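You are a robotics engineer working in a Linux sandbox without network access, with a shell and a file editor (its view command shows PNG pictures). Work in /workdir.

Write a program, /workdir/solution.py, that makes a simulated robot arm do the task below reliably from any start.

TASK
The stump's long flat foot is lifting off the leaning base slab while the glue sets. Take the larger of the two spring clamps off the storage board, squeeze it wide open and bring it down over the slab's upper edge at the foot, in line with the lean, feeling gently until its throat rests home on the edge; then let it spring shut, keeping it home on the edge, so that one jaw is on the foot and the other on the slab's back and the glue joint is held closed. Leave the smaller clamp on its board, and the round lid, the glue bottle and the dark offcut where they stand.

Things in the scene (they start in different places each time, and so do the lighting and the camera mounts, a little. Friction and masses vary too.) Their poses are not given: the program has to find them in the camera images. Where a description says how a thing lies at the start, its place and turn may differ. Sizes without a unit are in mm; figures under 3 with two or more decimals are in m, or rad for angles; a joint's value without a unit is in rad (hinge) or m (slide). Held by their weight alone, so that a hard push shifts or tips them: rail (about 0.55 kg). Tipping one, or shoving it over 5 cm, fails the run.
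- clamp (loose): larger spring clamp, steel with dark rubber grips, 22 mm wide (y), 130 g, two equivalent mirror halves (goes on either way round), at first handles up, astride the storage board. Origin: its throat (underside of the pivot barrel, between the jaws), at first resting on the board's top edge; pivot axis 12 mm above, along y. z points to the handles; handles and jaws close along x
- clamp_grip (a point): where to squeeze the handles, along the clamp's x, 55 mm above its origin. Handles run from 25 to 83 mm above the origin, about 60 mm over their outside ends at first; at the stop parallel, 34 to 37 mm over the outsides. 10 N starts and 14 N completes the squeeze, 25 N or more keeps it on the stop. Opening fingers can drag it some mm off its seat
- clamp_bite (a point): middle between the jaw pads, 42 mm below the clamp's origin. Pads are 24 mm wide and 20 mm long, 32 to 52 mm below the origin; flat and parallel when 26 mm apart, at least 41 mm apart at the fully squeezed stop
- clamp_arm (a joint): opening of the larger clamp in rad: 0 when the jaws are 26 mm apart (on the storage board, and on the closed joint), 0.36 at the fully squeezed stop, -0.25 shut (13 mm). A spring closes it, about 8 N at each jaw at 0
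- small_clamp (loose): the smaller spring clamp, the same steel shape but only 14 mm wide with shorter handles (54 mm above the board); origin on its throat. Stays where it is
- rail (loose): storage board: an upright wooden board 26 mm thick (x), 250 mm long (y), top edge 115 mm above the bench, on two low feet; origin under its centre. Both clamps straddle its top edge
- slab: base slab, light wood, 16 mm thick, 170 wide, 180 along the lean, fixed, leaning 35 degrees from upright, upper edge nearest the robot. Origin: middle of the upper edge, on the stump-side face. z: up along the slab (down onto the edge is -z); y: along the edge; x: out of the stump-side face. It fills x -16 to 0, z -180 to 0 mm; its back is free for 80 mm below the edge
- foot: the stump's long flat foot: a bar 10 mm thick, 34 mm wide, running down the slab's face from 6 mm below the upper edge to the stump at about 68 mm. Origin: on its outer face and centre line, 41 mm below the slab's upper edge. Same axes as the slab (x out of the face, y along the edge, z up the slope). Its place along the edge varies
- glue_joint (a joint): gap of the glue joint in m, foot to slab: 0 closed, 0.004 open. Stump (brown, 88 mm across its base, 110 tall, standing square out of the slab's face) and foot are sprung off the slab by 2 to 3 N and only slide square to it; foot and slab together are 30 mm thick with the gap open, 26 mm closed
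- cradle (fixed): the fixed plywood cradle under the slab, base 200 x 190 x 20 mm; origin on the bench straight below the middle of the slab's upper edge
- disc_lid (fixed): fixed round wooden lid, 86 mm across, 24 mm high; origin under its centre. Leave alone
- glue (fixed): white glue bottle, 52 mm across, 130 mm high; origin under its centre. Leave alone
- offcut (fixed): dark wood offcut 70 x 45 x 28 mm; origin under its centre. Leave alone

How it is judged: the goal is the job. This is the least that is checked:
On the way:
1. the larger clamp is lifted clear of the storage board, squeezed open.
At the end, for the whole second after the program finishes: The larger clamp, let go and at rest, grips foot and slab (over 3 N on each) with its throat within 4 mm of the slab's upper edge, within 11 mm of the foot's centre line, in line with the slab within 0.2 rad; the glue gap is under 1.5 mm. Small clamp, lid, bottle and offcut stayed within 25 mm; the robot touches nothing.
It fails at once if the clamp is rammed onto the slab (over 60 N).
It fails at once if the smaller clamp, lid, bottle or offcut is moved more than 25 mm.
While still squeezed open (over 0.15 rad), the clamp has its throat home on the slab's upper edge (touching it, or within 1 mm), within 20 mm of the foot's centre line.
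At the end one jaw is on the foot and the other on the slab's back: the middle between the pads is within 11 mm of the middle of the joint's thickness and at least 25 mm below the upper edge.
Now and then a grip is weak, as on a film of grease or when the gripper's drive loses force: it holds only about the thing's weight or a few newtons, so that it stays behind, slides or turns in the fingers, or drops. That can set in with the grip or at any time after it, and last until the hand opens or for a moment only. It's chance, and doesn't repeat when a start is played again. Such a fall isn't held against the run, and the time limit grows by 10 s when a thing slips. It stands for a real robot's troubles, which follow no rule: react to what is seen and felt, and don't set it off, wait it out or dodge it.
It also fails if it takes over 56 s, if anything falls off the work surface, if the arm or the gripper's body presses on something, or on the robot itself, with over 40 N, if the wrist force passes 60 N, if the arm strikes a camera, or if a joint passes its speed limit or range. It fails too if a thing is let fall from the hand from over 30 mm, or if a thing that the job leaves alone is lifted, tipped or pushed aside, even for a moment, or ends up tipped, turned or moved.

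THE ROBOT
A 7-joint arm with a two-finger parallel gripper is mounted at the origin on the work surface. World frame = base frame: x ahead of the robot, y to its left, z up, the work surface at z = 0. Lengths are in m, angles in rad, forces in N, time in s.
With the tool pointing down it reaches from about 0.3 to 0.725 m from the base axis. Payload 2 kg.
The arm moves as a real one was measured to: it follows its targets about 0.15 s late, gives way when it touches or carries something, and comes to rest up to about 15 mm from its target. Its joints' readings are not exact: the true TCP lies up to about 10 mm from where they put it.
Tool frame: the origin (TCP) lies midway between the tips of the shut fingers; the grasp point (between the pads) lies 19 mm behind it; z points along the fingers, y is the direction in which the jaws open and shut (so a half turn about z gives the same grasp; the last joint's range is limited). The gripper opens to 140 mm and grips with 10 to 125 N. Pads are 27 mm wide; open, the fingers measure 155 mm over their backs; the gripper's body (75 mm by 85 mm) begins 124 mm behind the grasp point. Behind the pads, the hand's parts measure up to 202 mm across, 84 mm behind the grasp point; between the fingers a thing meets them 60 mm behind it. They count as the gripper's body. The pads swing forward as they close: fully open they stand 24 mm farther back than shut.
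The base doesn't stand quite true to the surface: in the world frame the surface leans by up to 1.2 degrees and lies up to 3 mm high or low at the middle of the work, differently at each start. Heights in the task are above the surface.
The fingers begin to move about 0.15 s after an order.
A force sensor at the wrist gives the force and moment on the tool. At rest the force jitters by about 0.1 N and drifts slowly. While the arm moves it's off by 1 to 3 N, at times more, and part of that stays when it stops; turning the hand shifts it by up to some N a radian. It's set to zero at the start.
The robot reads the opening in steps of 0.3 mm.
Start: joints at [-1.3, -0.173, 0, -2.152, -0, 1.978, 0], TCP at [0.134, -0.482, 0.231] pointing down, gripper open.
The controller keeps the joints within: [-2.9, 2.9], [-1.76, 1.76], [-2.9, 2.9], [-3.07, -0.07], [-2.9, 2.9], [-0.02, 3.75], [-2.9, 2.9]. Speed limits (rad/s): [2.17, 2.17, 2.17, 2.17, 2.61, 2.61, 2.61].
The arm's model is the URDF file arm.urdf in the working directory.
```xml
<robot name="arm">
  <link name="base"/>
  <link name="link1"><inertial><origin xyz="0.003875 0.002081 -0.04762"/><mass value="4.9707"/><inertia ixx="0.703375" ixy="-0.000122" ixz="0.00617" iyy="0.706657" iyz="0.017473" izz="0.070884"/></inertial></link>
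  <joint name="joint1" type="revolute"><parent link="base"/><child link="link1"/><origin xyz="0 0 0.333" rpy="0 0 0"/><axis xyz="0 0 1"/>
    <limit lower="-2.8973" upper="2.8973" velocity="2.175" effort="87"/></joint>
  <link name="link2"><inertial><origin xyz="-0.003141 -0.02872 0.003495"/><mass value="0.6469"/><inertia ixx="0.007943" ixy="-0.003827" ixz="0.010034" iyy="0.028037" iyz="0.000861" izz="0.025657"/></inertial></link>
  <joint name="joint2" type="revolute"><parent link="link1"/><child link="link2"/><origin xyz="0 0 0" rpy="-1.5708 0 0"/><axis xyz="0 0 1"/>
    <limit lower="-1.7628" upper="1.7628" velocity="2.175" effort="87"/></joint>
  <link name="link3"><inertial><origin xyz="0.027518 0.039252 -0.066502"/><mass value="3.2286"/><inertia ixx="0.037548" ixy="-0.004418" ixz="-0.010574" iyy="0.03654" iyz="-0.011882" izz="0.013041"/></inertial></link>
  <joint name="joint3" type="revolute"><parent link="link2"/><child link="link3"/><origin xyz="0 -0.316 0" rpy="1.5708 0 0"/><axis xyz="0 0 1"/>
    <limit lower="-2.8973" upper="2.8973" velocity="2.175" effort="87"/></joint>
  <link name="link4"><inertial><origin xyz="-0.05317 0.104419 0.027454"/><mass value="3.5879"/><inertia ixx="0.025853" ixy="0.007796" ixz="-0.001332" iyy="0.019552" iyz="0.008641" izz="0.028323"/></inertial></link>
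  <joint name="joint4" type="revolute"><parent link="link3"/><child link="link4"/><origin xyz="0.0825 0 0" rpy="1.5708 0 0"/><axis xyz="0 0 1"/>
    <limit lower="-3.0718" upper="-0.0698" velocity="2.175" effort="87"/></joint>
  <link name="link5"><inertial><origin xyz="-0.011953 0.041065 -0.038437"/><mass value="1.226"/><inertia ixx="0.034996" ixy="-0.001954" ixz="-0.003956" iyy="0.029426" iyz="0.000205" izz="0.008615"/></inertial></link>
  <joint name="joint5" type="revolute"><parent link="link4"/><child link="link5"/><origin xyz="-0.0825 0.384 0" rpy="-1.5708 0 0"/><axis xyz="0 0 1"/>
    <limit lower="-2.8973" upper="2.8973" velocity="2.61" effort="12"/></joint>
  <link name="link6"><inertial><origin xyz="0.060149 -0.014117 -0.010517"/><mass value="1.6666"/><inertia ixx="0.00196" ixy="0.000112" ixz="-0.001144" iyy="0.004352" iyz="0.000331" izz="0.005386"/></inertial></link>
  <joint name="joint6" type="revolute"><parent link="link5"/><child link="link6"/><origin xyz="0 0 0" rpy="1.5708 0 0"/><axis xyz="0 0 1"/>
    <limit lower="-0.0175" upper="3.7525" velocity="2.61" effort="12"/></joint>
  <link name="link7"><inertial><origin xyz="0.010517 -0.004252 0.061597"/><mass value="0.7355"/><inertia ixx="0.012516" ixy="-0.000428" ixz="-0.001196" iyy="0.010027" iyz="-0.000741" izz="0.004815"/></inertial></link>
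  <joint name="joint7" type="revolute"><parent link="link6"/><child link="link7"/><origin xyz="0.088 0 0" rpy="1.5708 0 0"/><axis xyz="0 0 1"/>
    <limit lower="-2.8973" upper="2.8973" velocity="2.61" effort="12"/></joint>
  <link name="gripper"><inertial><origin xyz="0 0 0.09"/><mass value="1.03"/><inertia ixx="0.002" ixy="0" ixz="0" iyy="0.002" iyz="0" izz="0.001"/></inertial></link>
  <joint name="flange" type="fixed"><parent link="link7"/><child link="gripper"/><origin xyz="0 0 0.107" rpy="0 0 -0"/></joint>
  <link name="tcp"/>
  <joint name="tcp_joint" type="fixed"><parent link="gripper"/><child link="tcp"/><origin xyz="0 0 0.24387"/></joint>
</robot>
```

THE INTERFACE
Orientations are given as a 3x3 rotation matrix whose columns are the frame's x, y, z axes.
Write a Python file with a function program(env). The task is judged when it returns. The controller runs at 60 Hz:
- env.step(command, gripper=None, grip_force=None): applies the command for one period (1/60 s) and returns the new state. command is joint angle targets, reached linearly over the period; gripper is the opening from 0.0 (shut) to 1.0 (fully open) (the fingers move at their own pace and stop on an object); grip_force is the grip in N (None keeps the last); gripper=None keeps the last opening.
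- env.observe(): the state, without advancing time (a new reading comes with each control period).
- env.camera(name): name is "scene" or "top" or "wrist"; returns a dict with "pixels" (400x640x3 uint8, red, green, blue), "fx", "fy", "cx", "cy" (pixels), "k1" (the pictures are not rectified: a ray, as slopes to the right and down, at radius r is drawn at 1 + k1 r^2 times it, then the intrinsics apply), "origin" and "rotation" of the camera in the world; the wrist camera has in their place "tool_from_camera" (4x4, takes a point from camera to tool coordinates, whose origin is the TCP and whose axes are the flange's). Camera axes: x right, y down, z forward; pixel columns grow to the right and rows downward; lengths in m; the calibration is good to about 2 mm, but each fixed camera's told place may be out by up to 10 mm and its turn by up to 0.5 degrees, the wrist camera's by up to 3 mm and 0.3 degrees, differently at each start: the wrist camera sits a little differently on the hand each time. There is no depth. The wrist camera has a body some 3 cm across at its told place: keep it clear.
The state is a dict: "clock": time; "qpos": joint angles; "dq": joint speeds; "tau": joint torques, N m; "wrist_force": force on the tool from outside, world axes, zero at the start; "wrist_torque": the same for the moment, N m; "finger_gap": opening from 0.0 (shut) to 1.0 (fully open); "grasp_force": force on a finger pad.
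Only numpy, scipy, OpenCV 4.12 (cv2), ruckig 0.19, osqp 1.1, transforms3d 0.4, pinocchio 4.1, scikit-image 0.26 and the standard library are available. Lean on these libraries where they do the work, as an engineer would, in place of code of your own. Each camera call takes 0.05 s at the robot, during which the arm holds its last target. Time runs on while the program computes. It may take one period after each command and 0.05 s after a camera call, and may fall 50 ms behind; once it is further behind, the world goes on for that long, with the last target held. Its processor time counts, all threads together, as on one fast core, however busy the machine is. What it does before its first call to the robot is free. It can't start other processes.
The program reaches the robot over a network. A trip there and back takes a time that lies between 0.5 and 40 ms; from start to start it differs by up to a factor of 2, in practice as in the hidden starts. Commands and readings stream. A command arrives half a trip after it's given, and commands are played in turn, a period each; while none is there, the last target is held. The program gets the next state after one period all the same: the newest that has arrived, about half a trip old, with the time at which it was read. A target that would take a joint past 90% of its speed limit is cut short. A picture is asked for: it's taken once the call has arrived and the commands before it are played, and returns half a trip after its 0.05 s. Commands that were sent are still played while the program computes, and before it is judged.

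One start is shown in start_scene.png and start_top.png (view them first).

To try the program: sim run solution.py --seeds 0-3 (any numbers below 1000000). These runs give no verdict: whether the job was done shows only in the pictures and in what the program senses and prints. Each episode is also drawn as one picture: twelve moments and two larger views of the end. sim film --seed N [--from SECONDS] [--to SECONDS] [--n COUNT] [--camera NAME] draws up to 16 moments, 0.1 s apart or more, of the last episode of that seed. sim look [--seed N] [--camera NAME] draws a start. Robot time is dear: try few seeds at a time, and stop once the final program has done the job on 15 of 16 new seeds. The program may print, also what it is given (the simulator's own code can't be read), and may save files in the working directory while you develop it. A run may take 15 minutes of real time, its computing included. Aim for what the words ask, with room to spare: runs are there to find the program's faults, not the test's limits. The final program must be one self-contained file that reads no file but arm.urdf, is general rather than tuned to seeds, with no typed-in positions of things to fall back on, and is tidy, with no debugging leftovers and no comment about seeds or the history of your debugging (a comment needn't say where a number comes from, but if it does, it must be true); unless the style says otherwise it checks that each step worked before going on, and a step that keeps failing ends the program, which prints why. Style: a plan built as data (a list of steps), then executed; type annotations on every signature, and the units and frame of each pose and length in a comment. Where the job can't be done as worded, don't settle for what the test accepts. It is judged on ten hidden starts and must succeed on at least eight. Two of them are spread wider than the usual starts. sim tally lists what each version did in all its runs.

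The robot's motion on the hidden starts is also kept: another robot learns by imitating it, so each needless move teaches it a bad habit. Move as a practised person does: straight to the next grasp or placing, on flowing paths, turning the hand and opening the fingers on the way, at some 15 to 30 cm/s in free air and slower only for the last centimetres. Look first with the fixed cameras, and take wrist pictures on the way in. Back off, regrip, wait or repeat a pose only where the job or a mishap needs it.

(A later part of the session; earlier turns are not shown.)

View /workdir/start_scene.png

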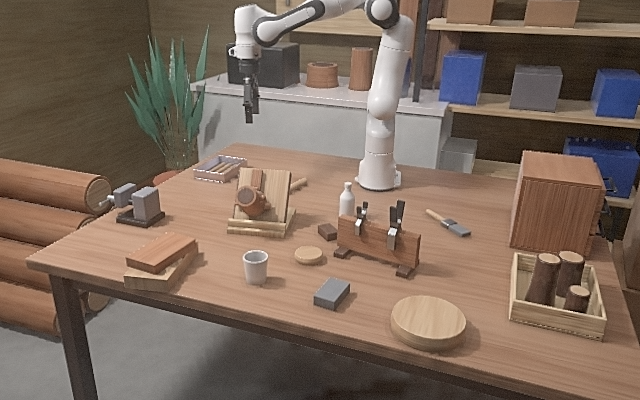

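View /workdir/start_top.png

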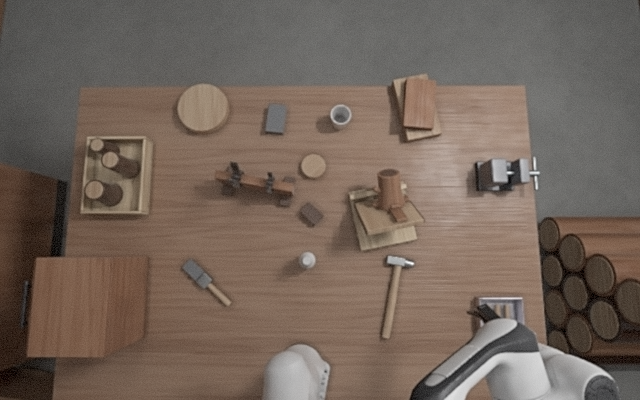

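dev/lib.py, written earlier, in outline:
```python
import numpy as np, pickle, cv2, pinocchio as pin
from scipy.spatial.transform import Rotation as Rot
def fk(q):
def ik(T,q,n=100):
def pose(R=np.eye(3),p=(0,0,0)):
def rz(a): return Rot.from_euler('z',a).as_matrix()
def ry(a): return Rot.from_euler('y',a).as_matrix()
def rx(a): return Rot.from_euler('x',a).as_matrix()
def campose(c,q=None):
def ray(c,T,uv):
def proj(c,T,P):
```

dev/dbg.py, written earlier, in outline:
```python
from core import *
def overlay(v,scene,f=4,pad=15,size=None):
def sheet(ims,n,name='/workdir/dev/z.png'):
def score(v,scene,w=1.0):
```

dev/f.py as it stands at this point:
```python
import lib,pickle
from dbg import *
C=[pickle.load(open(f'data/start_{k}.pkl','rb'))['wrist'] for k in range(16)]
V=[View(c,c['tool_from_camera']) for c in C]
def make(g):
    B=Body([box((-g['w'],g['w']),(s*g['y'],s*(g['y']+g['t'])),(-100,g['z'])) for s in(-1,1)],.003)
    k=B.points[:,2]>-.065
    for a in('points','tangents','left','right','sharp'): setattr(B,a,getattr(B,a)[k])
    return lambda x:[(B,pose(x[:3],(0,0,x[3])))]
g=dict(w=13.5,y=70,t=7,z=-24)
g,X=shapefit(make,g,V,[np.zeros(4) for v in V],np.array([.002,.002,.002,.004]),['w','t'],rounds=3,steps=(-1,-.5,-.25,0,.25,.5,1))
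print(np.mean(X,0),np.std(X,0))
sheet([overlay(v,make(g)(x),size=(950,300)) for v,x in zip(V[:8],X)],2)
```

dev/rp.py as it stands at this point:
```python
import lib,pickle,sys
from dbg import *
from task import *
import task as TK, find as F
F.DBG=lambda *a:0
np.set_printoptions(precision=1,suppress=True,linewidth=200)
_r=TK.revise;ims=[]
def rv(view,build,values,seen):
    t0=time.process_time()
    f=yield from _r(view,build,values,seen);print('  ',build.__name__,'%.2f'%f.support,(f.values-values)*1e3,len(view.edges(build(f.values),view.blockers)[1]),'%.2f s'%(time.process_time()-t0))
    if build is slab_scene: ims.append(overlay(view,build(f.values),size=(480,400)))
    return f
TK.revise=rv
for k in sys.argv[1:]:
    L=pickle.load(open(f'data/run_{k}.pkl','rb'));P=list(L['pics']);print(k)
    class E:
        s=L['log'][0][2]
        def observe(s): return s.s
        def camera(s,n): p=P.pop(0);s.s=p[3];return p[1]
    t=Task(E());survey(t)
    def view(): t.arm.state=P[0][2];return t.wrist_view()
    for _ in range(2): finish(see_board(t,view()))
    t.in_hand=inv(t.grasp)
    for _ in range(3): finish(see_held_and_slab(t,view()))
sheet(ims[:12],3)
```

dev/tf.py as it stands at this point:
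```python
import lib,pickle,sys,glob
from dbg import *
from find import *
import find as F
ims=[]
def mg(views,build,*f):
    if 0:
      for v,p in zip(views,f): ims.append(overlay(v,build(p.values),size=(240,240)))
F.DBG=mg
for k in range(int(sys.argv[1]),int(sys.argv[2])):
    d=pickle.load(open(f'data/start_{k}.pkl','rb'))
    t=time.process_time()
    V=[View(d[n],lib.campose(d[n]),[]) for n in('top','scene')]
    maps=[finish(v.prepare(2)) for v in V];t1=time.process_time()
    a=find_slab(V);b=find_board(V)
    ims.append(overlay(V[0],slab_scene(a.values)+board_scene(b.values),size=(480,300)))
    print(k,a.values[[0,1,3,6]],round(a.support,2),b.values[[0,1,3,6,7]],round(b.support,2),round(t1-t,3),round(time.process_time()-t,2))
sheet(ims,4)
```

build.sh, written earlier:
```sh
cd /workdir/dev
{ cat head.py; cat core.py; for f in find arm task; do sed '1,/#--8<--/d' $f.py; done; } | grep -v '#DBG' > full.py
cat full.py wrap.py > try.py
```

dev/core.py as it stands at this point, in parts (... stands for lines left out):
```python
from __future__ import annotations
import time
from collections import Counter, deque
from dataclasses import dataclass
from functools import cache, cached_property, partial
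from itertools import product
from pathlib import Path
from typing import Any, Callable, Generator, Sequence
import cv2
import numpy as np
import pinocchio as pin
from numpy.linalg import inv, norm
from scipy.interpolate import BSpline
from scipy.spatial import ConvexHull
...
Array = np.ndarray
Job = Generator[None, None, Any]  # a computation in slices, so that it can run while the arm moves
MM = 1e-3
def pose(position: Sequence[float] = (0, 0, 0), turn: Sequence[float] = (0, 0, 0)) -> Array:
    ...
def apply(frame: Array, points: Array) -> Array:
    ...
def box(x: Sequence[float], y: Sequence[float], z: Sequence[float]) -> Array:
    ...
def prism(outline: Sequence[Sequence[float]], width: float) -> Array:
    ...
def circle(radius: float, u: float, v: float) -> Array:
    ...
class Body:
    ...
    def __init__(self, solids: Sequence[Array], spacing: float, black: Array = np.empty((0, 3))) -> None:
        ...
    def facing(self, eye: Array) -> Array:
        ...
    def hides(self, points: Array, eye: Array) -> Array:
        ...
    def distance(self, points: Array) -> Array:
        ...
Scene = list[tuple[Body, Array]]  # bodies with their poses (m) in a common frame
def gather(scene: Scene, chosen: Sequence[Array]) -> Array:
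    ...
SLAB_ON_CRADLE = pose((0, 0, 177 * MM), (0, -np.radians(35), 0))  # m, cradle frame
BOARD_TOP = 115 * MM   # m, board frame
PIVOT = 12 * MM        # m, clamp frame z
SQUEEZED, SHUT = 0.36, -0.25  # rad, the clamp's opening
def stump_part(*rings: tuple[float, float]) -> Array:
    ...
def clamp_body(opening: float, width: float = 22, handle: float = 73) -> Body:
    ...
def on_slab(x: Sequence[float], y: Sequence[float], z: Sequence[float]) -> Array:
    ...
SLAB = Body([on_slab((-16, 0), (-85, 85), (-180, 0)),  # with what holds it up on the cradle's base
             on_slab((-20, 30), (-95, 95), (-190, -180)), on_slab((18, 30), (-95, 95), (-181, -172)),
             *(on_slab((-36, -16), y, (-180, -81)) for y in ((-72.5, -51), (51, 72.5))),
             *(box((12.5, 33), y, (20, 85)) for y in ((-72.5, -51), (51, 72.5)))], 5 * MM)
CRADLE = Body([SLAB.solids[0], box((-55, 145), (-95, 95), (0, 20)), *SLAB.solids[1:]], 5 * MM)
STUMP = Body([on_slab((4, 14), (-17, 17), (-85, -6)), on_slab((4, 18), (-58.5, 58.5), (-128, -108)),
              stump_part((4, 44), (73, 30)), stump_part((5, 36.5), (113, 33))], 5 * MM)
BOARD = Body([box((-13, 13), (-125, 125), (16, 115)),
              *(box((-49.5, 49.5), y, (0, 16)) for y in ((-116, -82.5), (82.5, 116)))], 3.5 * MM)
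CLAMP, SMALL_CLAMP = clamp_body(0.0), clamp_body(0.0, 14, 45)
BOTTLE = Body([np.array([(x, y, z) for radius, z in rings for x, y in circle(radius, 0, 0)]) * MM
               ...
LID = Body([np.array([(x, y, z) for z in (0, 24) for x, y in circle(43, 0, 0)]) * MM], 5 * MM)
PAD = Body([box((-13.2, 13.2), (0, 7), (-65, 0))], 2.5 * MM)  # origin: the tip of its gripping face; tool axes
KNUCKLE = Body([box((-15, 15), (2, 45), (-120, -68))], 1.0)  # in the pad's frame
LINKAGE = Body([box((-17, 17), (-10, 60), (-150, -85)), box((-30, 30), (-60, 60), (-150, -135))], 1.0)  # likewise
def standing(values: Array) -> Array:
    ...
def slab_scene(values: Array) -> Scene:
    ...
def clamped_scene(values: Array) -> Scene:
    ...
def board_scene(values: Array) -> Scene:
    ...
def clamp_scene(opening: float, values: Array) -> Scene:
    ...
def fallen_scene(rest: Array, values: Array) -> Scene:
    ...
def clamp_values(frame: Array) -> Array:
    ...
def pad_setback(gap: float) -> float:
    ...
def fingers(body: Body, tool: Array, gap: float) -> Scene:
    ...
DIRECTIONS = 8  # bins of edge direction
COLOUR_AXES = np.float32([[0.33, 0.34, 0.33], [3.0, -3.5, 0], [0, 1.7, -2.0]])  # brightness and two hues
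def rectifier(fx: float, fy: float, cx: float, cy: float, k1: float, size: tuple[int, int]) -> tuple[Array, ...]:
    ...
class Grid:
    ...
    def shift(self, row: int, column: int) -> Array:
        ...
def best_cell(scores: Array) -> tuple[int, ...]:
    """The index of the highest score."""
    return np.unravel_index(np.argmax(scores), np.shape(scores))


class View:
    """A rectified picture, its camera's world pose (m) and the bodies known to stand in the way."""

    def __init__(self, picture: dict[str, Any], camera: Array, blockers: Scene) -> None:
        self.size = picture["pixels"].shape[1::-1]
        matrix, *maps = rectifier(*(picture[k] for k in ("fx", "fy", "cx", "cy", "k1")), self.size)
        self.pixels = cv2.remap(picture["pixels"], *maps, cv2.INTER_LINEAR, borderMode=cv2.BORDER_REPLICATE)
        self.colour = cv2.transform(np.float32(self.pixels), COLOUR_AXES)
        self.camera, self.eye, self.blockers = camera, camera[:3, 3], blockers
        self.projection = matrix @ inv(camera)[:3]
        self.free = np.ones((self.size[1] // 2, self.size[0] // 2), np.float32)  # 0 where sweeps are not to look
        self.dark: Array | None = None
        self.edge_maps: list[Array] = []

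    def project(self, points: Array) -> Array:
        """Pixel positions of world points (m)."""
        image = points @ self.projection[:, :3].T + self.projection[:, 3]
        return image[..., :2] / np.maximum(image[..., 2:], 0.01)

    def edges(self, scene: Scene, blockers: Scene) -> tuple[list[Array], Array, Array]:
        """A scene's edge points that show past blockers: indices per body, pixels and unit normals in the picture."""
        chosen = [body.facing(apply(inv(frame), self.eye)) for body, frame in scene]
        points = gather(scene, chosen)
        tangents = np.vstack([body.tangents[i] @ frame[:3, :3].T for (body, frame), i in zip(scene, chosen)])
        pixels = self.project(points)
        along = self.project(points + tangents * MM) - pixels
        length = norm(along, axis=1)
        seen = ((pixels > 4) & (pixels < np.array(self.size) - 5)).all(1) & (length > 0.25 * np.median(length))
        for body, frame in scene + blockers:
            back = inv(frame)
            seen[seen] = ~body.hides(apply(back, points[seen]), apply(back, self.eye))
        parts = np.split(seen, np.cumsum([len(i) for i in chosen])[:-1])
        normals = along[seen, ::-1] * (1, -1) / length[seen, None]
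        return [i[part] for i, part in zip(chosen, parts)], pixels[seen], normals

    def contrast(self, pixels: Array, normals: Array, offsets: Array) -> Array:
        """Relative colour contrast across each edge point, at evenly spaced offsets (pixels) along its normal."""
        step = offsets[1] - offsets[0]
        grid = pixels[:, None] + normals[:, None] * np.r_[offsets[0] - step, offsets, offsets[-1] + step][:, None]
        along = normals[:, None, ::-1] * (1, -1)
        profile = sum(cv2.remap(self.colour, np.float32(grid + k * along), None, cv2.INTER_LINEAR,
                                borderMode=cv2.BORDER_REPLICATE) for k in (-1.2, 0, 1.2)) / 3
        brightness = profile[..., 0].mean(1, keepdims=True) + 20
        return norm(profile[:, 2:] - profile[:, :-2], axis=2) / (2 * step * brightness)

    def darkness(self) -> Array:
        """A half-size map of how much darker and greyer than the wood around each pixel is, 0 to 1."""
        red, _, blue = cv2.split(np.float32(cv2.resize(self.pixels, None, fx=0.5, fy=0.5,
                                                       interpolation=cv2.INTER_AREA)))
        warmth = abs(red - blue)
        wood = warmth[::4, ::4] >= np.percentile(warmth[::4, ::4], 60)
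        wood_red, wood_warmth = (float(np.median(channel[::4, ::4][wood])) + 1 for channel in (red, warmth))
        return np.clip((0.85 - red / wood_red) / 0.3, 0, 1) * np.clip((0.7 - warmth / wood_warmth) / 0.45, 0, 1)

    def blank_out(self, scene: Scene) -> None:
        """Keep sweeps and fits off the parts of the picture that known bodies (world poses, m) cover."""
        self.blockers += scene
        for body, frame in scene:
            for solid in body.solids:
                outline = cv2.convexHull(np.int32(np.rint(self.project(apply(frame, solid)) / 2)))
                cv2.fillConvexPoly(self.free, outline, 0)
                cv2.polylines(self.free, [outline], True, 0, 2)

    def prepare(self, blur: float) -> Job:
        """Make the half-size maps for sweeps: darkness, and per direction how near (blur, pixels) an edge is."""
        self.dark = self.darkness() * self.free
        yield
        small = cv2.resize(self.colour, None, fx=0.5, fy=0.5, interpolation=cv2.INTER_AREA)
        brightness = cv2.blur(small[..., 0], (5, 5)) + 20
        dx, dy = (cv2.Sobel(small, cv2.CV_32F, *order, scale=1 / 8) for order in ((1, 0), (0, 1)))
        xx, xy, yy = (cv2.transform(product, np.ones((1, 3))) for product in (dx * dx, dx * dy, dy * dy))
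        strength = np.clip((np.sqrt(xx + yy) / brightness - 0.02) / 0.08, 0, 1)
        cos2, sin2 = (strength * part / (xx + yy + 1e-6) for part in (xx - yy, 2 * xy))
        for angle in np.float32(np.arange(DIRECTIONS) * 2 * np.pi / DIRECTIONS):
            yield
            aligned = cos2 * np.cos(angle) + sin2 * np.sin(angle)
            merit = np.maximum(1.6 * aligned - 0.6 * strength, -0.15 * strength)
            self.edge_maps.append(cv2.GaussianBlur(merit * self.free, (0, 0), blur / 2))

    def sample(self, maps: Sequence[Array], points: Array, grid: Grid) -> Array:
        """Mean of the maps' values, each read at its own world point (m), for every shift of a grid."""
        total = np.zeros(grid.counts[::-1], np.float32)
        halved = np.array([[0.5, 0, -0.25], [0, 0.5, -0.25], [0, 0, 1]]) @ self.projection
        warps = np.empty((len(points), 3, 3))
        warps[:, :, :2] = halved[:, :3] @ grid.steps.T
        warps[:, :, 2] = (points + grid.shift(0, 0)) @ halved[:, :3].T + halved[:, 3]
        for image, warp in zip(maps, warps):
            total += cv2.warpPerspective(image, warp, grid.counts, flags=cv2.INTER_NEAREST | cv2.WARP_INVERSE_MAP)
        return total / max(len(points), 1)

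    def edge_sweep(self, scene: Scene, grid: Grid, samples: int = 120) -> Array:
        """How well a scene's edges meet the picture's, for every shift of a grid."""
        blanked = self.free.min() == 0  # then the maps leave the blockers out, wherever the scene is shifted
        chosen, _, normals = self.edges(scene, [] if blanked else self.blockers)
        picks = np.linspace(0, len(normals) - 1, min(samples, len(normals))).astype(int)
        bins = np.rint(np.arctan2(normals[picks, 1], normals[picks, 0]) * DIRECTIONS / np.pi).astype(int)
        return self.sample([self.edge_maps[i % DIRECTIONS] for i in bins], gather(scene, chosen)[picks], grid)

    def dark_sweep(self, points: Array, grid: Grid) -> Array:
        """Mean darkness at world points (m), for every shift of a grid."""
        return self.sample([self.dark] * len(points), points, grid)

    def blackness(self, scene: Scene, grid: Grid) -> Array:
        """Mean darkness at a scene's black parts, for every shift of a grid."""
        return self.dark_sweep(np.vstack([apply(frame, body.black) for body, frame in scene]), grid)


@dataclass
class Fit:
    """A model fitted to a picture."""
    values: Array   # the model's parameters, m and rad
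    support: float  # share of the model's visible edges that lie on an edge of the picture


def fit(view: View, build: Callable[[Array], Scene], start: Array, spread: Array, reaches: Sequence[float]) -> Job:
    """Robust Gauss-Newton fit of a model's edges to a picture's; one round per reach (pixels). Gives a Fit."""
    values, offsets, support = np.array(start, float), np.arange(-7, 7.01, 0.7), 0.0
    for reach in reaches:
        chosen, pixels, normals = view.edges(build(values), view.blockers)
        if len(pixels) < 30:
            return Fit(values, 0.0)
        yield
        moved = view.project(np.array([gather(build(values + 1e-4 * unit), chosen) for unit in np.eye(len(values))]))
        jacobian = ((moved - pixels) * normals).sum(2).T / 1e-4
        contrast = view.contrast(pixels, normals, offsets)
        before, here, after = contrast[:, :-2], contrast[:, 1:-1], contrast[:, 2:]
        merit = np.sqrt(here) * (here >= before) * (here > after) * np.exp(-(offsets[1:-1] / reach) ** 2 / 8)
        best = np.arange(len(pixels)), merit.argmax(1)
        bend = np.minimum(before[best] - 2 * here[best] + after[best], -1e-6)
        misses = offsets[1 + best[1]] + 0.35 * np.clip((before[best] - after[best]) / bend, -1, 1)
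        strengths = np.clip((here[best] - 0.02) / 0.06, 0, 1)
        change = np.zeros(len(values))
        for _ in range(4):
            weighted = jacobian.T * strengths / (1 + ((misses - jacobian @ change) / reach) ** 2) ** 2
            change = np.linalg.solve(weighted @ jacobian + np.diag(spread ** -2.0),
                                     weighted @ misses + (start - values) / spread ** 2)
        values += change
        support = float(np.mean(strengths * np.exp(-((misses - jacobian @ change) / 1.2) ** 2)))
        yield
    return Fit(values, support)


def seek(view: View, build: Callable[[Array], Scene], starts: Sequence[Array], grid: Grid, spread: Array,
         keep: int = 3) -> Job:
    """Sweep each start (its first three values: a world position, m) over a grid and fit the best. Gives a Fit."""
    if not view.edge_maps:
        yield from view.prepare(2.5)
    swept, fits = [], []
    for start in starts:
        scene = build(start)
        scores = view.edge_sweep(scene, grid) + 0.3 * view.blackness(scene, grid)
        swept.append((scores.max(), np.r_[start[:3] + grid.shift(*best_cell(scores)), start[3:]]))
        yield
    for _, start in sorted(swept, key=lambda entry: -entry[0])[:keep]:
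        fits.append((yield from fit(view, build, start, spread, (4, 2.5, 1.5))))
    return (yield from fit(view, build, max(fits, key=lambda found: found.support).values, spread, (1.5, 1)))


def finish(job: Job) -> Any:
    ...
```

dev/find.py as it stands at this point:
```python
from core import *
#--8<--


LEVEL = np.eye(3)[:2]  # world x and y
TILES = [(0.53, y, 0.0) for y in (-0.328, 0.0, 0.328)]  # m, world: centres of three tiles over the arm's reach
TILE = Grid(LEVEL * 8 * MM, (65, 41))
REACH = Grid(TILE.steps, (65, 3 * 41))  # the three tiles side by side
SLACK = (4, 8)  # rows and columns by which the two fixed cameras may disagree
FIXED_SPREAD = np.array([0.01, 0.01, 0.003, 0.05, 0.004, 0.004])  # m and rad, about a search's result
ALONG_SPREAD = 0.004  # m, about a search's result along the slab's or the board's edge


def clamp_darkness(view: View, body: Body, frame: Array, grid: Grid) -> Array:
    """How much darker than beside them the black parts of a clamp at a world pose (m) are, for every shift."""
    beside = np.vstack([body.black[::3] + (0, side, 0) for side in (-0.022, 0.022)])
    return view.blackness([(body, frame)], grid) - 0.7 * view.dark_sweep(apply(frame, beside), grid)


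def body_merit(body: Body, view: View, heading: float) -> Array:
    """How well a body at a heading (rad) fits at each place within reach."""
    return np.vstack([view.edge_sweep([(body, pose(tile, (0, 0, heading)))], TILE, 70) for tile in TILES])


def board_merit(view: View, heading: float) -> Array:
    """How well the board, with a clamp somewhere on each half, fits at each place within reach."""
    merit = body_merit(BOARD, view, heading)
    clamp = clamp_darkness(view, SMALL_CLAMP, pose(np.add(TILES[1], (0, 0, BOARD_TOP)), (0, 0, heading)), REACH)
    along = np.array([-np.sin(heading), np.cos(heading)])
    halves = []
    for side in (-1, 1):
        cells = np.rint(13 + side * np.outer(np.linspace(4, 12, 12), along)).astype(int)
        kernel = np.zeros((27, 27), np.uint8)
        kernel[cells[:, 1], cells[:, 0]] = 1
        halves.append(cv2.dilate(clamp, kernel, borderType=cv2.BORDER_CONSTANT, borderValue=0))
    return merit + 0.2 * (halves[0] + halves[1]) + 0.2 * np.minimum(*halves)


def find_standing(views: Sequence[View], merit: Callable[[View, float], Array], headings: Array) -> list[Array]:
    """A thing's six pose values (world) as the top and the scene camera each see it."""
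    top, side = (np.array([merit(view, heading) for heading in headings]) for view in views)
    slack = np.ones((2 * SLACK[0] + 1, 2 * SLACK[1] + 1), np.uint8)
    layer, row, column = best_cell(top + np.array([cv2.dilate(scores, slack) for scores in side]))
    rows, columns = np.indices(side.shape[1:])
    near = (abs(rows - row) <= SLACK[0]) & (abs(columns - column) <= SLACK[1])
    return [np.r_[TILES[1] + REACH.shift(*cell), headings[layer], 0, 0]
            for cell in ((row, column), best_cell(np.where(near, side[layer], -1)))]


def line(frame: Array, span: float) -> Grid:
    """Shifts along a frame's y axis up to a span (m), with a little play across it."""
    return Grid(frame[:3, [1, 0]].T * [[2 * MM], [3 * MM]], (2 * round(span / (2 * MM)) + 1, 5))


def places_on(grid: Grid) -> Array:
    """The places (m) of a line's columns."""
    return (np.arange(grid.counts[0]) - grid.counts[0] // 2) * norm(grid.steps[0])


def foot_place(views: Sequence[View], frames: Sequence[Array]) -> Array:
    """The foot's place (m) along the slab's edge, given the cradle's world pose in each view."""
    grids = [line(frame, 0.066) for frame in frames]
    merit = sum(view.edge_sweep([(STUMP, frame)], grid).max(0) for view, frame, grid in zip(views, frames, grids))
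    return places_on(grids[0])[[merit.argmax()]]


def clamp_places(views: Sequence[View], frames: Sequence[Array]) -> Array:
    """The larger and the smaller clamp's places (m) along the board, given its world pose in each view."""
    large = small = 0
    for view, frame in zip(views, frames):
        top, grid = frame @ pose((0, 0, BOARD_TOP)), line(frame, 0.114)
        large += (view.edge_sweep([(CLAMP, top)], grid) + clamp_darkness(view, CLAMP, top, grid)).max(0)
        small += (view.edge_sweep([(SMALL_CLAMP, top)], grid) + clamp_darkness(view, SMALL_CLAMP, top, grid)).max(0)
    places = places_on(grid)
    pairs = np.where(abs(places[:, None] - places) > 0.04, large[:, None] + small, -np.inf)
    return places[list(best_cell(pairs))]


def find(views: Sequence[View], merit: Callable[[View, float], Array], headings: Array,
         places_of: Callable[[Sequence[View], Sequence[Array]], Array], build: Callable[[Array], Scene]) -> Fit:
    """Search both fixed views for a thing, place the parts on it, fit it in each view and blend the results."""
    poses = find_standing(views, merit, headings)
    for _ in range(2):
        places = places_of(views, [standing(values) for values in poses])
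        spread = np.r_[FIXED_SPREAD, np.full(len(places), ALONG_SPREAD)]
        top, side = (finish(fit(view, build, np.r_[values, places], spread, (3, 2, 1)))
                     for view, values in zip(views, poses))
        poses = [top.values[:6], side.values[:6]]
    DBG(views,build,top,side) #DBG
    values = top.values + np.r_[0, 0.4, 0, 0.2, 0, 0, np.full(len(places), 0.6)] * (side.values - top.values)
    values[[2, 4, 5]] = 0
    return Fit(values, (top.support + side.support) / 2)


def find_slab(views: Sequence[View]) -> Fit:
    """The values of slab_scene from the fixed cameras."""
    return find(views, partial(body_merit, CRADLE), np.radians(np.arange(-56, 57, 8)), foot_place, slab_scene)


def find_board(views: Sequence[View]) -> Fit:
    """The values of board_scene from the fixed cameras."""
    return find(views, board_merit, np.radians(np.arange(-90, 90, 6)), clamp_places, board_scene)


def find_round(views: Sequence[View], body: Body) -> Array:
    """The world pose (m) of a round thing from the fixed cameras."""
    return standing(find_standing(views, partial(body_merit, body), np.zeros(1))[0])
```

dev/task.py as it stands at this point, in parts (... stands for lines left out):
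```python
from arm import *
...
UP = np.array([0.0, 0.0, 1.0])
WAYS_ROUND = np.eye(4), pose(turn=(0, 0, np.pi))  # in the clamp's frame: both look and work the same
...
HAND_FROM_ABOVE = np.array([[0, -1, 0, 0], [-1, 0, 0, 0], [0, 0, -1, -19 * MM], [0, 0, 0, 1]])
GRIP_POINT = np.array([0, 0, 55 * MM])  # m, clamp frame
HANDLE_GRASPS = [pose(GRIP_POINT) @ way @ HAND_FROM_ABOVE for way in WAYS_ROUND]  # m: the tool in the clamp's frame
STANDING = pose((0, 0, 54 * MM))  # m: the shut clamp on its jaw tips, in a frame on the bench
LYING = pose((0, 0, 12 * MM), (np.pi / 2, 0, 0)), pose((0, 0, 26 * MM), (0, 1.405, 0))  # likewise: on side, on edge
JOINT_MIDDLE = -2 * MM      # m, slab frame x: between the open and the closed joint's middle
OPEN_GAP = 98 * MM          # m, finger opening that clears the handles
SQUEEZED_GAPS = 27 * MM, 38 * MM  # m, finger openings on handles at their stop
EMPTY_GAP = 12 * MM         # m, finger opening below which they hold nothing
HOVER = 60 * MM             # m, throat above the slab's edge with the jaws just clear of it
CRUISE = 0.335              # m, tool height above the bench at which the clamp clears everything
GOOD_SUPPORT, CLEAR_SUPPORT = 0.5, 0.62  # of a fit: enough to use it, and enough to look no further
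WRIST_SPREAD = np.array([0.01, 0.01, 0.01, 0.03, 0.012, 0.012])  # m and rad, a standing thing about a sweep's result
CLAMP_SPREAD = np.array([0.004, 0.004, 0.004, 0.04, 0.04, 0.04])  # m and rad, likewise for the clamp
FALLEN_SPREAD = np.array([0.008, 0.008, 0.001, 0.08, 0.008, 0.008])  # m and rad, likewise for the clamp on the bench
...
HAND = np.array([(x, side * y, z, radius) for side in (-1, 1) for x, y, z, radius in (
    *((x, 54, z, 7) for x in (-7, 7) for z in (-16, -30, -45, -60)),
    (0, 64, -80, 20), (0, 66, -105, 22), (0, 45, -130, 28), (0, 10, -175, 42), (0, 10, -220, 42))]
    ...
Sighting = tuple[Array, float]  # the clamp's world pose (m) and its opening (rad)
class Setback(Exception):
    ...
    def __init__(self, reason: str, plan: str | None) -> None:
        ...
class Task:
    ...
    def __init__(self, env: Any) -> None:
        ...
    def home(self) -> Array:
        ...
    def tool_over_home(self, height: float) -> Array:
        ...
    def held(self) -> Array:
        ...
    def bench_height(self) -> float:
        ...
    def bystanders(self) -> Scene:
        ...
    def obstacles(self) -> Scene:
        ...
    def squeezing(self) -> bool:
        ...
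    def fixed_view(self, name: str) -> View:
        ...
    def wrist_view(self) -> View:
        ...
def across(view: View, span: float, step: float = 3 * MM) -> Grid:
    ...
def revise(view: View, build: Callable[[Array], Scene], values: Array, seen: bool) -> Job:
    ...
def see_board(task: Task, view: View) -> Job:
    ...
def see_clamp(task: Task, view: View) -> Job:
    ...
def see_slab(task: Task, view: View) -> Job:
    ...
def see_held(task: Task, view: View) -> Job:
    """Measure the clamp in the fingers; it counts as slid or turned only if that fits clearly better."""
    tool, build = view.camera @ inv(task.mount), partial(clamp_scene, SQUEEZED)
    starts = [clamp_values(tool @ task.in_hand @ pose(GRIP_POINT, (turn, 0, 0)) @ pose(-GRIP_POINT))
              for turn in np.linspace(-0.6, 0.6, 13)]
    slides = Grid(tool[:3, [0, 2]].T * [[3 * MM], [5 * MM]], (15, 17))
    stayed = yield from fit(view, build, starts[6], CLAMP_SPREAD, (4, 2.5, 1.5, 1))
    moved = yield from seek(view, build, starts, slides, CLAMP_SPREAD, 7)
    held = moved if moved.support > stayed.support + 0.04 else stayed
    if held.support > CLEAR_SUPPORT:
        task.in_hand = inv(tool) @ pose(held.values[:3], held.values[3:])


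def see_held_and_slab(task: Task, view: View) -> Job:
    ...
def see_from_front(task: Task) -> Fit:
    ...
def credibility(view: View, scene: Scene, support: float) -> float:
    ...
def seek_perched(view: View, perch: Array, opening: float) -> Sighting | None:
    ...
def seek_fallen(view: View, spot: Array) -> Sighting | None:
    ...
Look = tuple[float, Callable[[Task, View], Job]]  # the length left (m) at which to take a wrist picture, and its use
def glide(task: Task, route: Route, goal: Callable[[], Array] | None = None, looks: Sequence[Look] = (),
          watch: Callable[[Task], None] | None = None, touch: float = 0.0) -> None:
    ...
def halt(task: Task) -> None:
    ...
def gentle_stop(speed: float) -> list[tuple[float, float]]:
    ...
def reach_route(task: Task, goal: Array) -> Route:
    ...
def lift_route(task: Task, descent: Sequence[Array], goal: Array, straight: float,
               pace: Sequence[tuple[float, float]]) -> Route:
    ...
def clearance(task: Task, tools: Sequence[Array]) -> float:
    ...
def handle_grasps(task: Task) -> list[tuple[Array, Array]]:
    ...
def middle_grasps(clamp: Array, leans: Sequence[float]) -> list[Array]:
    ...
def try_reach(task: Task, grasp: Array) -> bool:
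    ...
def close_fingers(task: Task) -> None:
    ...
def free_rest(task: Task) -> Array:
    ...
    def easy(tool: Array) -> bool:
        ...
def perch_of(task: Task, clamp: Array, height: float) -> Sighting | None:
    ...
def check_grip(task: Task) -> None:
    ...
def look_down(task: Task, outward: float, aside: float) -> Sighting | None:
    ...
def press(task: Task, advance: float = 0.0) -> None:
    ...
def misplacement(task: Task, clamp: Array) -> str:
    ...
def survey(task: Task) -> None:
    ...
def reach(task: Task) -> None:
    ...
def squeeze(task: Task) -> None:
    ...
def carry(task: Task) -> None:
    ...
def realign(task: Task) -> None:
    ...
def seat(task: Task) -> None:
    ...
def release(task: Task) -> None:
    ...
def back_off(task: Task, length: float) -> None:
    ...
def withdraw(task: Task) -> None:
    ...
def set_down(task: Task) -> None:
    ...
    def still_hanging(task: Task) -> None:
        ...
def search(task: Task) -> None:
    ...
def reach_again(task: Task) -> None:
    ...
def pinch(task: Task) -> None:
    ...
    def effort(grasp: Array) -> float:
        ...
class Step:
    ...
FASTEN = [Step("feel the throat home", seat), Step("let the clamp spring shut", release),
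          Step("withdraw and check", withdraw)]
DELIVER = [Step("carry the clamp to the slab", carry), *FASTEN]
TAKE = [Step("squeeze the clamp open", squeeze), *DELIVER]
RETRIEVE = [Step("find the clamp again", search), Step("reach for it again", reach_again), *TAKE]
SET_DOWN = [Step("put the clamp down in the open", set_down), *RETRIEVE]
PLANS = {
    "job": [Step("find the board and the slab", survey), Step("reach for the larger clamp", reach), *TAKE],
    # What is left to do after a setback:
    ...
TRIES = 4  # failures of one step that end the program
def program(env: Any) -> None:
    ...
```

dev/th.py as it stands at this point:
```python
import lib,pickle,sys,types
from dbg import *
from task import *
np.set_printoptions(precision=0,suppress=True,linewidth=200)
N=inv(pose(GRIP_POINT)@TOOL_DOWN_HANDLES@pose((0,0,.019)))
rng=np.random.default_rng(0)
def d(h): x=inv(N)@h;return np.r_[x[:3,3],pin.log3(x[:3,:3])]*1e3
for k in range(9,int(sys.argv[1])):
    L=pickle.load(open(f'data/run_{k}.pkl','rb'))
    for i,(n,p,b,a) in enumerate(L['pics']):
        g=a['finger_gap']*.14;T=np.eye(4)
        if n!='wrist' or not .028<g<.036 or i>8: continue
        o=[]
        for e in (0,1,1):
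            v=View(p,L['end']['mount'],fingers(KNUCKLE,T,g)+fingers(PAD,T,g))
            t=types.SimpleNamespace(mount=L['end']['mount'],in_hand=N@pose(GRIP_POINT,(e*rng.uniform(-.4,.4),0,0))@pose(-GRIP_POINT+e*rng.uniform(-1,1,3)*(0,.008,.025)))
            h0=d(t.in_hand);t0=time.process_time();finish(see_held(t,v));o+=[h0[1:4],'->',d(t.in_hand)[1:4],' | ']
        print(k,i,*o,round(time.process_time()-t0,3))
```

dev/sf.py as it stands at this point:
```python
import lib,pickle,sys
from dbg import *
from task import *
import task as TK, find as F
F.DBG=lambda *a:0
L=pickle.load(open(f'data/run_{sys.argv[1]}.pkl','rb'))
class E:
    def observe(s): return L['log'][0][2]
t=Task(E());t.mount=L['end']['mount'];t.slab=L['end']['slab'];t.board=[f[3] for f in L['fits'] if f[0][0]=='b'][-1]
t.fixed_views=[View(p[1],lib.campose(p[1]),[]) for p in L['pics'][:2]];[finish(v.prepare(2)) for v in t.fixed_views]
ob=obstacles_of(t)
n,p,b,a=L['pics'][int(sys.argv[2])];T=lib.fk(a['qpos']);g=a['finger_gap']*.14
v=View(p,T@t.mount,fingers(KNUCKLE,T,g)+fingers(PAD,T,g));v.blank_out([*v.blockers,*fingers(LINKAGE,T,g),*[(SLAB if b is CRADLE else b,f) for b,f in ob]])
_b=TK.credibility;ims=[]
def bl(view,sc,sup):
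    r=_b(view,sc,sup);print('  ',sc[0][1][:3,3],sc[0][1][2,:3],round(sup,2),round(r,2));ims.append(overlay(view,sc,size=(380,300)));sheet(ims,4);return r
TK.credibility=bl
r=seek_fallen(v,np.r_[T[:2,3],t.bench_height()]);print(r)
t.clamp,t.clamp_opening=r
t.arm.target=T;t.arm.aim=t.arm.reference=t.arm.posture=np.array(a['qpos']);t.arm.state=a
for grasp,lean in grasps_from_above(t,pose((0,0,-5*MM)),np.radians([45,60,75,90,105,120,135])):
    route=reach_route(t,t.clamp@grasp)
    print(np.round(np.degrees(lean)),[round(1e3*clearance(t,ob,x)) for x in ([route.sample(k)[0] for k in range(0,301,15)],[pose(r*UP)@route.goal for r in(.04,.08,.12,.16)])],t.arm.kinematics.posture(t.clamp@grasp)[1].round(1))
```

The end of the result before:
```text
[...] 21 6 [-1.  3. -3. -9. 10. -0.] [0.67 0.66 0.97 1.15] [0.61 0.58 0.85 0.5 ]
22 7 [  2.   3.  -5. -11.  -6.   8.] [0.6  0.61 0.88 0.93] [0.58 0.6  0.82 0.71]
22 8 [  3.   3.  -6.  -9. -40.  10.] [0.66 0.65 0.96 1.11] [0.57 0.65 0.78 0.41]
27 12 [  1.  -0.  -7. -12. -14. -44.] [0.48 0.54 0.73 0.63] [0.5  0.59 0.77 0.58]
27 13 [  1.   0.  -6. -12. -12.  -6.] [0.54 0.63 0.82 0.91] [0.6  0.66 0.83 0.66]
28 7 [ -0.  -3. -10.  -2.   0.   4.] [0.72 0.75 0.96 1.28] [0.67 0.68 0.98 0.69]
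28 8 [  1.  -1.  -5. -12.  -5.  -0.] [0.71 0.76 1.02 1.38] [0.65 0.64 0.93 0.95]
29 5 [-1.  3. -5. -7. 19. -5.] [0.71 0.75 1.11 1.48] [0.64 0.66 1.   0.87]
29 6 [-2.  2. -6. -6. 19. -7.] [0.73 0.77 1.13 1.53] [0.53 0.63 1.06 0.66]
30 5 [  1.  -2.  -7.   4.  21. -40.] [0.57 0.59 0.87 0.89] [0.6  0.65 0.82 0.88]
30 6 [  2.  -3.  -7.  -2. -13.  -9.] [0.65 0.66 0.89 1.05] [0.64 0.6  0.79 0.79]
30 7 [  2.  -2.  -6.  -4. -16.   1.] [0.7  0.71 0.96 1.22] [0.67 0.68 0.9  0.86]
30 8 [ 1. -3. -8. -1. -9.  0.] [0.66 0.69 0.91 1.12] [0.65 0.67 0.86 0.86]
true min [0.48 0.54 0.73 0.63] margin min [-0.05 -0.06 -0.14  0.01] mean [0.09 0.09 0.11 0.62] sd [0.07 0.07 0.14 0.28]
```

```bash
cd /workdir/dev; export OMP_NUM_THREADS=1 OPENBLAS_NUM_THREADS=1; python - <<'E'
def rep(a,b):
    global s
    assert s.count(a)>=1,a
    s=s.replace(a,b)
s=open('core.py').read()
rep('''    support: float  # share of the model's visible edges that lie on an edge of the picture
''','''    support: float  # share of the model's visible edges that lie on an edge of the picture
    evidence: float  # how much of the picture it explains beyond chance; edges that fall together count once
''')
rep("    values, offsets, support = np.array(start, float), np.arange(-7, 7.01, 0.7), 0.0\n","    values, offsets = np.array(start, float), np.arange(-7, 7.01, 0.7)\n")
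rep("return Fit(values, 0.0)","return Fit(values, 0.0, -np.inf)")
rep('''        support = float(np.mean(strengths * np.exp(-((misses - jacobian @ change) / 1.2) ** 2)))
        yield
    return Fit(values, support)''','''        yield
    agreement = strengths * np.exp(-((misses - jacobian @ change) / 1.2) ** 2)
    _, cells, crowds = np.unique(np.int32(pixels / 5) @ (1, view.size[0]), return_inverse=True, return_counts=True)
    return Fit(values, float(agreement.mean()), float(((agreement - 0.35) / crowds[cells]).sum()))''')
rep("max(fits, key=lambda found: found.support).values","max(fits, key=lambda found: found.evidence).values")
open('core.py','w').write(s)
s=open('find.py').read()
rep("Fit(values, (top.support + side.support) / 2)","Fit(values, (top.support + side.support) / 2, top.evidence + side.evidence)")
open('find.py','w').write(s)
s=open('task.py').read()
rep('''    held = moved if moved.support > stayed.support + 0.04 else stayed
    if held.support > CLEAR_SUPPORT:
''','''    held = moved if moved.support > CLEAR_SUPPORT and moved.evidence > stayed.evidence + 5 else stayed
    if held.support > GOOD_SUPPORT:
''')
open('task.py','w').write(s)
E
cat > th.py <<'E'
import lib,pickle,sys,types
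from dbg import *
from task import *
import task as TK
np.set_printoptions(precision=0,suppress=True,linewidth=200)
N=inv(HANDLE_GRASPS[0])
rng=np.random.default_rng(0)
def d(h): x=inv(N)@h;return np.r_[x[:3,3],pin.log3(x[:3,:3])]*1e3
ok=np.zeros(4);m=0;E=[]
for nm in('fit','seek'):
    def w(*a,f=getattr(TK,nm)):
        r=yield from f(*a);E.append(r.evidence);return r
    setattr(TK,nm,w)
for k in list(range(9,25))+[27,28,29,30]:
    L=pickle.load(open(f'data/run_{k}.pkl','rb'));c=0
    for i,(n,p,b,a) in enumerate(L['pics']):
        g=a['finger_gap']*.14;T=np.eye(4)
        if n!='wrist' or not .028<g<.036: continue
        c+=1
        if c>4: continue
        o=[];m+=1
        for j,e in enumerate((0,1,1,1)):
            v=View(p,L['end']['mount'],fingers(KNUCKLE,T,g)+fingers(PAD,T,g))
            t=types.SimpleNamespace(mount=L['end']['mount'],in_hand=N@pose(GRIP_POINT,(e*rng.uniform(-.4,.4),0,0))@pose(-GRIP_POINT+e*rng.uniform(-1,1,3)*(0,.008,.025)))
            h0=d(t.in_hand);finish(see_held(t,v));h=d(t.in_hand);good=abs(h[3])<70 and abs(h[2]+5)<13 and abs(h[1])<8;ok[j]+=good
            if not good or (j==0 and E[-1]>E[-2]+2): print(k,i,j,h0[1:4],'->',h[1:4],np.array(E[-2:]))
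print(ok,m)
E
python th.py; python rp.py 17 18 19 30 | grep slab; for a in "13 5" "23 5" "24 5" "26 5"; do sed -i 's/obstacles_of(t)/t.obstacles()/; /^for grasp/,$d' sf.py; python sf.py $a | head -4; done
```

```text
12 6 0 [0. 0. 0.] -> [ 3. -6.  4.] [34. 37.]
14 7 0 [0. 0. 0.] -> [-3. -8.  2.] [34. 36.]
16 7 0 [0. 0. 0.] -> [  4.  -1. -12.] [32. 37.]
21 7 0 [0. 0. 0.] -> [ 3. -2. -9.] [23. 27.]
22 7 0 [0. 0. 0.] -> [  2. -10.  -2.] [19. 30.]
22 9 0 [0. 0. 0.] -> [ 3. -6. -7.] [21. 24.]
27 12 0 [0. 0. 0.] -> [0. 0. 0.] [10. 14.]
27 12 2 [ -17.   -4. -333.] -> [ -17.   -4. -333.] [-0. 19.]
27 12 3 [  -8.   26. -231.] -> [  -8.   26. -231.] [ 1. 13.]
27 13 0 [0. 0. 0.] -> [ -0.  -7. -10.] [15. 21.]
27 13 1 [ 11.  -8. 207.] -> [ 11.  -8. 207.] [10. 21.]
27 13 3 [ 22.  -4. 394.] -> [ 22.  -4. 394.] [-1. 20.]
27 14 1 [-2. 16. 60.] -> [-2. 16. 60.] [ 2. 17.]
27 14 2 [  3. -19. 115.] -> [ -3. -19.  21.] [17. 29.]
27 14 3 [ 16.  23. 327.] -> [ 16.  23. 327.] [-2. 16.]
27 15 0 [0. 0. 0.] -> [ -2. -18.  22.] [14. 30.]
27 15 1 [ -20.   18. -388.] -> [ -20.   18. -388.] [ 6. 24.]
27 15 3 [  -9.   13. -363.] -> [  -9.   13. -363.] [ 4. 16.]
28 7 0 [0. 0. 0.] -> [ -3. -10.  -2.] [27. 30.]
28 10 0 [0. 0. 0.] -> [ -1.  -2. -14.] [30. 33.]
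30 5 0 [0. 0. 0.] -> [ -3. -11.  15.] [18. 25.]
30 6 1 [ -25.   -1. -338.] -> [ -25.   -1. -338.] [ 2. 18.]
30 7 2 [  -6.    8. -281.] -> [  -6.    2. -274.] [ 4. 21.]
30 8 0 [0. 0. 0.] -> [-3. -8. -1.] [25. 29.]
30 8 3 [  -4.   -3. -155.] -> [  -6.   -4. -209.] [10. 20.]
[65. 61. 62. 60.] 65
   slab_scene 0.73 [-1.2 -9.7  0.3 -0.7  9.8 -3.6  2.3] 384 0.08 s
   slab_scene 0.76 [-1.6  1.6 -1.3  1.9  2.4  9.2  0.6] 333 0.04 s
   slab_scene 0.76 [ 1.1  1.9  0.1  1.5  1.5 -1.3 -0. ] 280 0.03 s
   slab_scene 0.72 [-16.5  -9.3   3.2 -21.8 -11.    7.5   1.4] 271 0.08 s
   slab_scene 0.76 [ 2.7  2.2  0.5 14.7 -0.4 -9.7 -0.2] 308 0.04 s
   slab_scene 0.73 [ 1.5  1.2  1.   1.   0.7  6.  -0.1] 301 0.03 s
   slab_scene 0.57 [ -5.6  27.4  11.6 -13.4   2.8 -15.3   0.9] 188 0.08 s
   slab_scene 0.65 [-2.3  1.  -4.  23.4 32.3  9.2 -0.5] 340 0.04 s
   slab_scene 0.67 [ -1.   -1.2  -0.1   0.2   5.4 -12.2   0.4] 337 0.04 s
   slab_scene 0.72 [ -6.  -10.7  -4.8   0.5  -1.5   7.6  -1.2] 248 0.08 s
   slab_scene 0.75 [-1.5  2.  -2.9 -1.5 -0.1  5.7 -0.4] 242 0.04 s
   slab_scene 0.78 [ 0.6  0.3  0.5  6.  -3.8  4.2 -0.5] 309 0.04 s
   [0.541  0.0395 0.0152] [0.013  0.9999 0.0015] 0.66 0.71
   [0.5418 0.0413 0.0356] [0.0054 1.     0.001 ] 0.58 0.65
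   [0.4761 0.0675 0.0298] [-0.9863  0.0055  0.1649] 0.32 0.37
   [0.5357 0.099  0.0581] [-0.0023  0.0084  1.    ] 0.6 0.62
   [ 0.5155 -0.2846  0.0118] [-0.0137  0.9999  0.0058] 0.62 0.66
   [ 0.5186 -0.2787  0.0313] [-0.0076  1.      0.0062] 0.55 0.6
   [ 0.563  -0.2453  0.0261] [-0.9862  0.0149  0.165 ] 0.46 0.51
   [ 0.5603 -0.2415  0.054 ] [-0.0058 -0.0401  0.9992] 0.51 0.53
   [ 0.5989 -0.295   0.0128] [-0.0055  1.     -0.0015] 0.61 0.56
   [ 0.5971 -0.2886  0.032 ] [-0.008   1.      0.0012] 0.69 0.69
   [ 0.5513 -0.2504  0.0259] [-0.9857 -0.0306  0.1657] 0.58 0.6
   [ 0.5789 -0.2859  0.054 ] [ 0.0108 -0.0004  0.9999] 0.44 0.49
   [ 0.5225 -0.2956  0.0131] [-0.007   1.      0.0004] 0.58 0.64
   [ 0.522  -0.2914  0.032 ] [-0.002   1.      0.0013] 0.57 0.62
   [ 0.2697 -0.3189  0.027 ] [-0.9851  0.0085  0.172 ] 0.46 0.16
   [ 0.503  -0.2777  0.0543] [-0.0024  0.0253  0.9997] 0.43 0.47
```

```bash
cd /workdir/dev; export OMP_NUM_THREADS=1 OPENBLAS_NUM_THREADS=1; sed -i 's/held = moved if moved.support > CLEAR_SUPPORT and moved.evidence/held = moved if moved.evidence/' task.py; python th.py | tail -12; python tf.py 0 16 | cut -c1-110; sh build.sh; cp full.py ../solution.py;  awk 'length>120{print FNR": "length}' ../solution.py
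```

```text
27 13 2 [-2. -2. 56.] -> [ -3. -19.  25.] [18. 25.]
27 14 1 [-2. 16. 60.] -> [ -4. -22.  23.] [ 2. 17.]
27 14 2 [  3. -19. 115.] -> [ -3. -19.  21.] [17. 29.]
27 15 0 [0. 0. 0.] -> [ -2. -18.  22.] [14. 30.]
27 15 1 [ -20.   18. -388.] -> [ -3. -20.  26.] [ 6. 24.]
27 15 3 [  -9.   13. -363.] -> [  -9.   13. -363.] [ 4. 16.]
28 7 0 [0. 0. 0.] -> [ -3. -10.  -2.] [27. 30.]
28 10 0 [0. 0. 0.] -> [ -1.  -2. -14.] [30. 33.]
30 5 0 [0. 0. 0.] -> [ -3. -11.  15.] [18. 25.]
30 6 1 [ -25.   -1. -338.] -> [ -5. -19.  25.] [ 2. 18.]
30 8 0 [0. 0. 0.] -> [-3. -8. -1.] [25. 29.]
[65. 62. 62. 64.] 65
0 [ 0.4558  0.1765 -0.1503  0.0141] 0.72 [ 0.646  -0.287  -0.0831  0.0649 -0.0685] 0.71 0.017 0.52
1 [ 0.5804 -0.2797  0.4264  0.009 ] 0.7 [ 0.5644  0.3111 -0.2407 -0.0704  0.053 ] 0.71 0.014 0.52
2 [ 0.4382  0.219  -0.1038  0.0028] 0.7 [ 0.6381 -0.1099 -0.2402 -0.0661  0.0567] 0.8 0.012 0.51
3 [ 0.473  -0.1946  0.204  -0.0051] 0.73 [ 0.4104  0.2291 -0.2418  0.0659 -0.0579] 0.71 0.01 0.5
4 [ 0.562   0.2806 -0.1031  0.0206] 0.67 [ 0.5899 -0.332  -0.0134 -0.0717  0.0738] 0.73 0.009 0.51
5 [ 0.4698 -0.1192  0.0143  0.0057] 0.72 [ 0.6299  0.1887 -0.0544  0.0709 -0.0598] 0.73 0.009 0.5
6 [ 0.4425  0.1292  0.0801 -0.0239] 0.71 [ 0.6145 -0.131   0.4013 -0.0545  0.0688] 0.73 0.008 0.5
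7 [ 0.4722 -0.265  -0.0073 -0.0109] 0.72 [ 0.5545  0.1281 -0.0388  0.0584 -0.0606] 0.72 0.009 0.5
8 [ 0.4154  0.2604  0.3122 -0.011 ] 0.69 [ 0.5465 -0.2235 -0.0571  0.0704 -0.0598] 0.7 0.009 0.51
9 [ 0.6274 -0.2374  0.3191 -0.0041] 0.69 [ 0.4802  0.2587  0.5902 -0.0676  0.0745] 0.7 0.009 0.5
10 [ 0.5443  0.2478 -0.0647  0.0154] 0.68 [ 0.4639 -0.1683  0.6959 -0.0721  0.0694] 0.74 0.009 0.48
11 [ 0.3751  0.2825 -0.1405 -0.0052] 0.67 [ 0.4688 -0.135  -0.5261 -0.0542  0.05  ] 0.74 0.009 0.48
12 [ 0.4479 -0.2989 -0.0409 -0.0259] 0.71 [ 0.4551  0.1754  0.0027  0.0569 -0.069 ] 0.75 0.008 0.48
13 [ 0.4246 -0.1534  0.0021 -0.0107] 0.7 [ 0.5074  0.2443 -0.1758  0.0686 -0.0561] 0.7 0.008 0.49
14 [ 0.459  -0.3064  0.3808  0.0115] 0.72 [ 0.5305  0.0938 -0.239   0.0573 -0.0502] 0.71 0.009 0.49
15 [ 0.5176  0.3184 -0.1069  0.0133] 0.64 [ 0.5514 -0.273   0.1309 -0.0632  0.0432] 0.72 0.009 0.49
```

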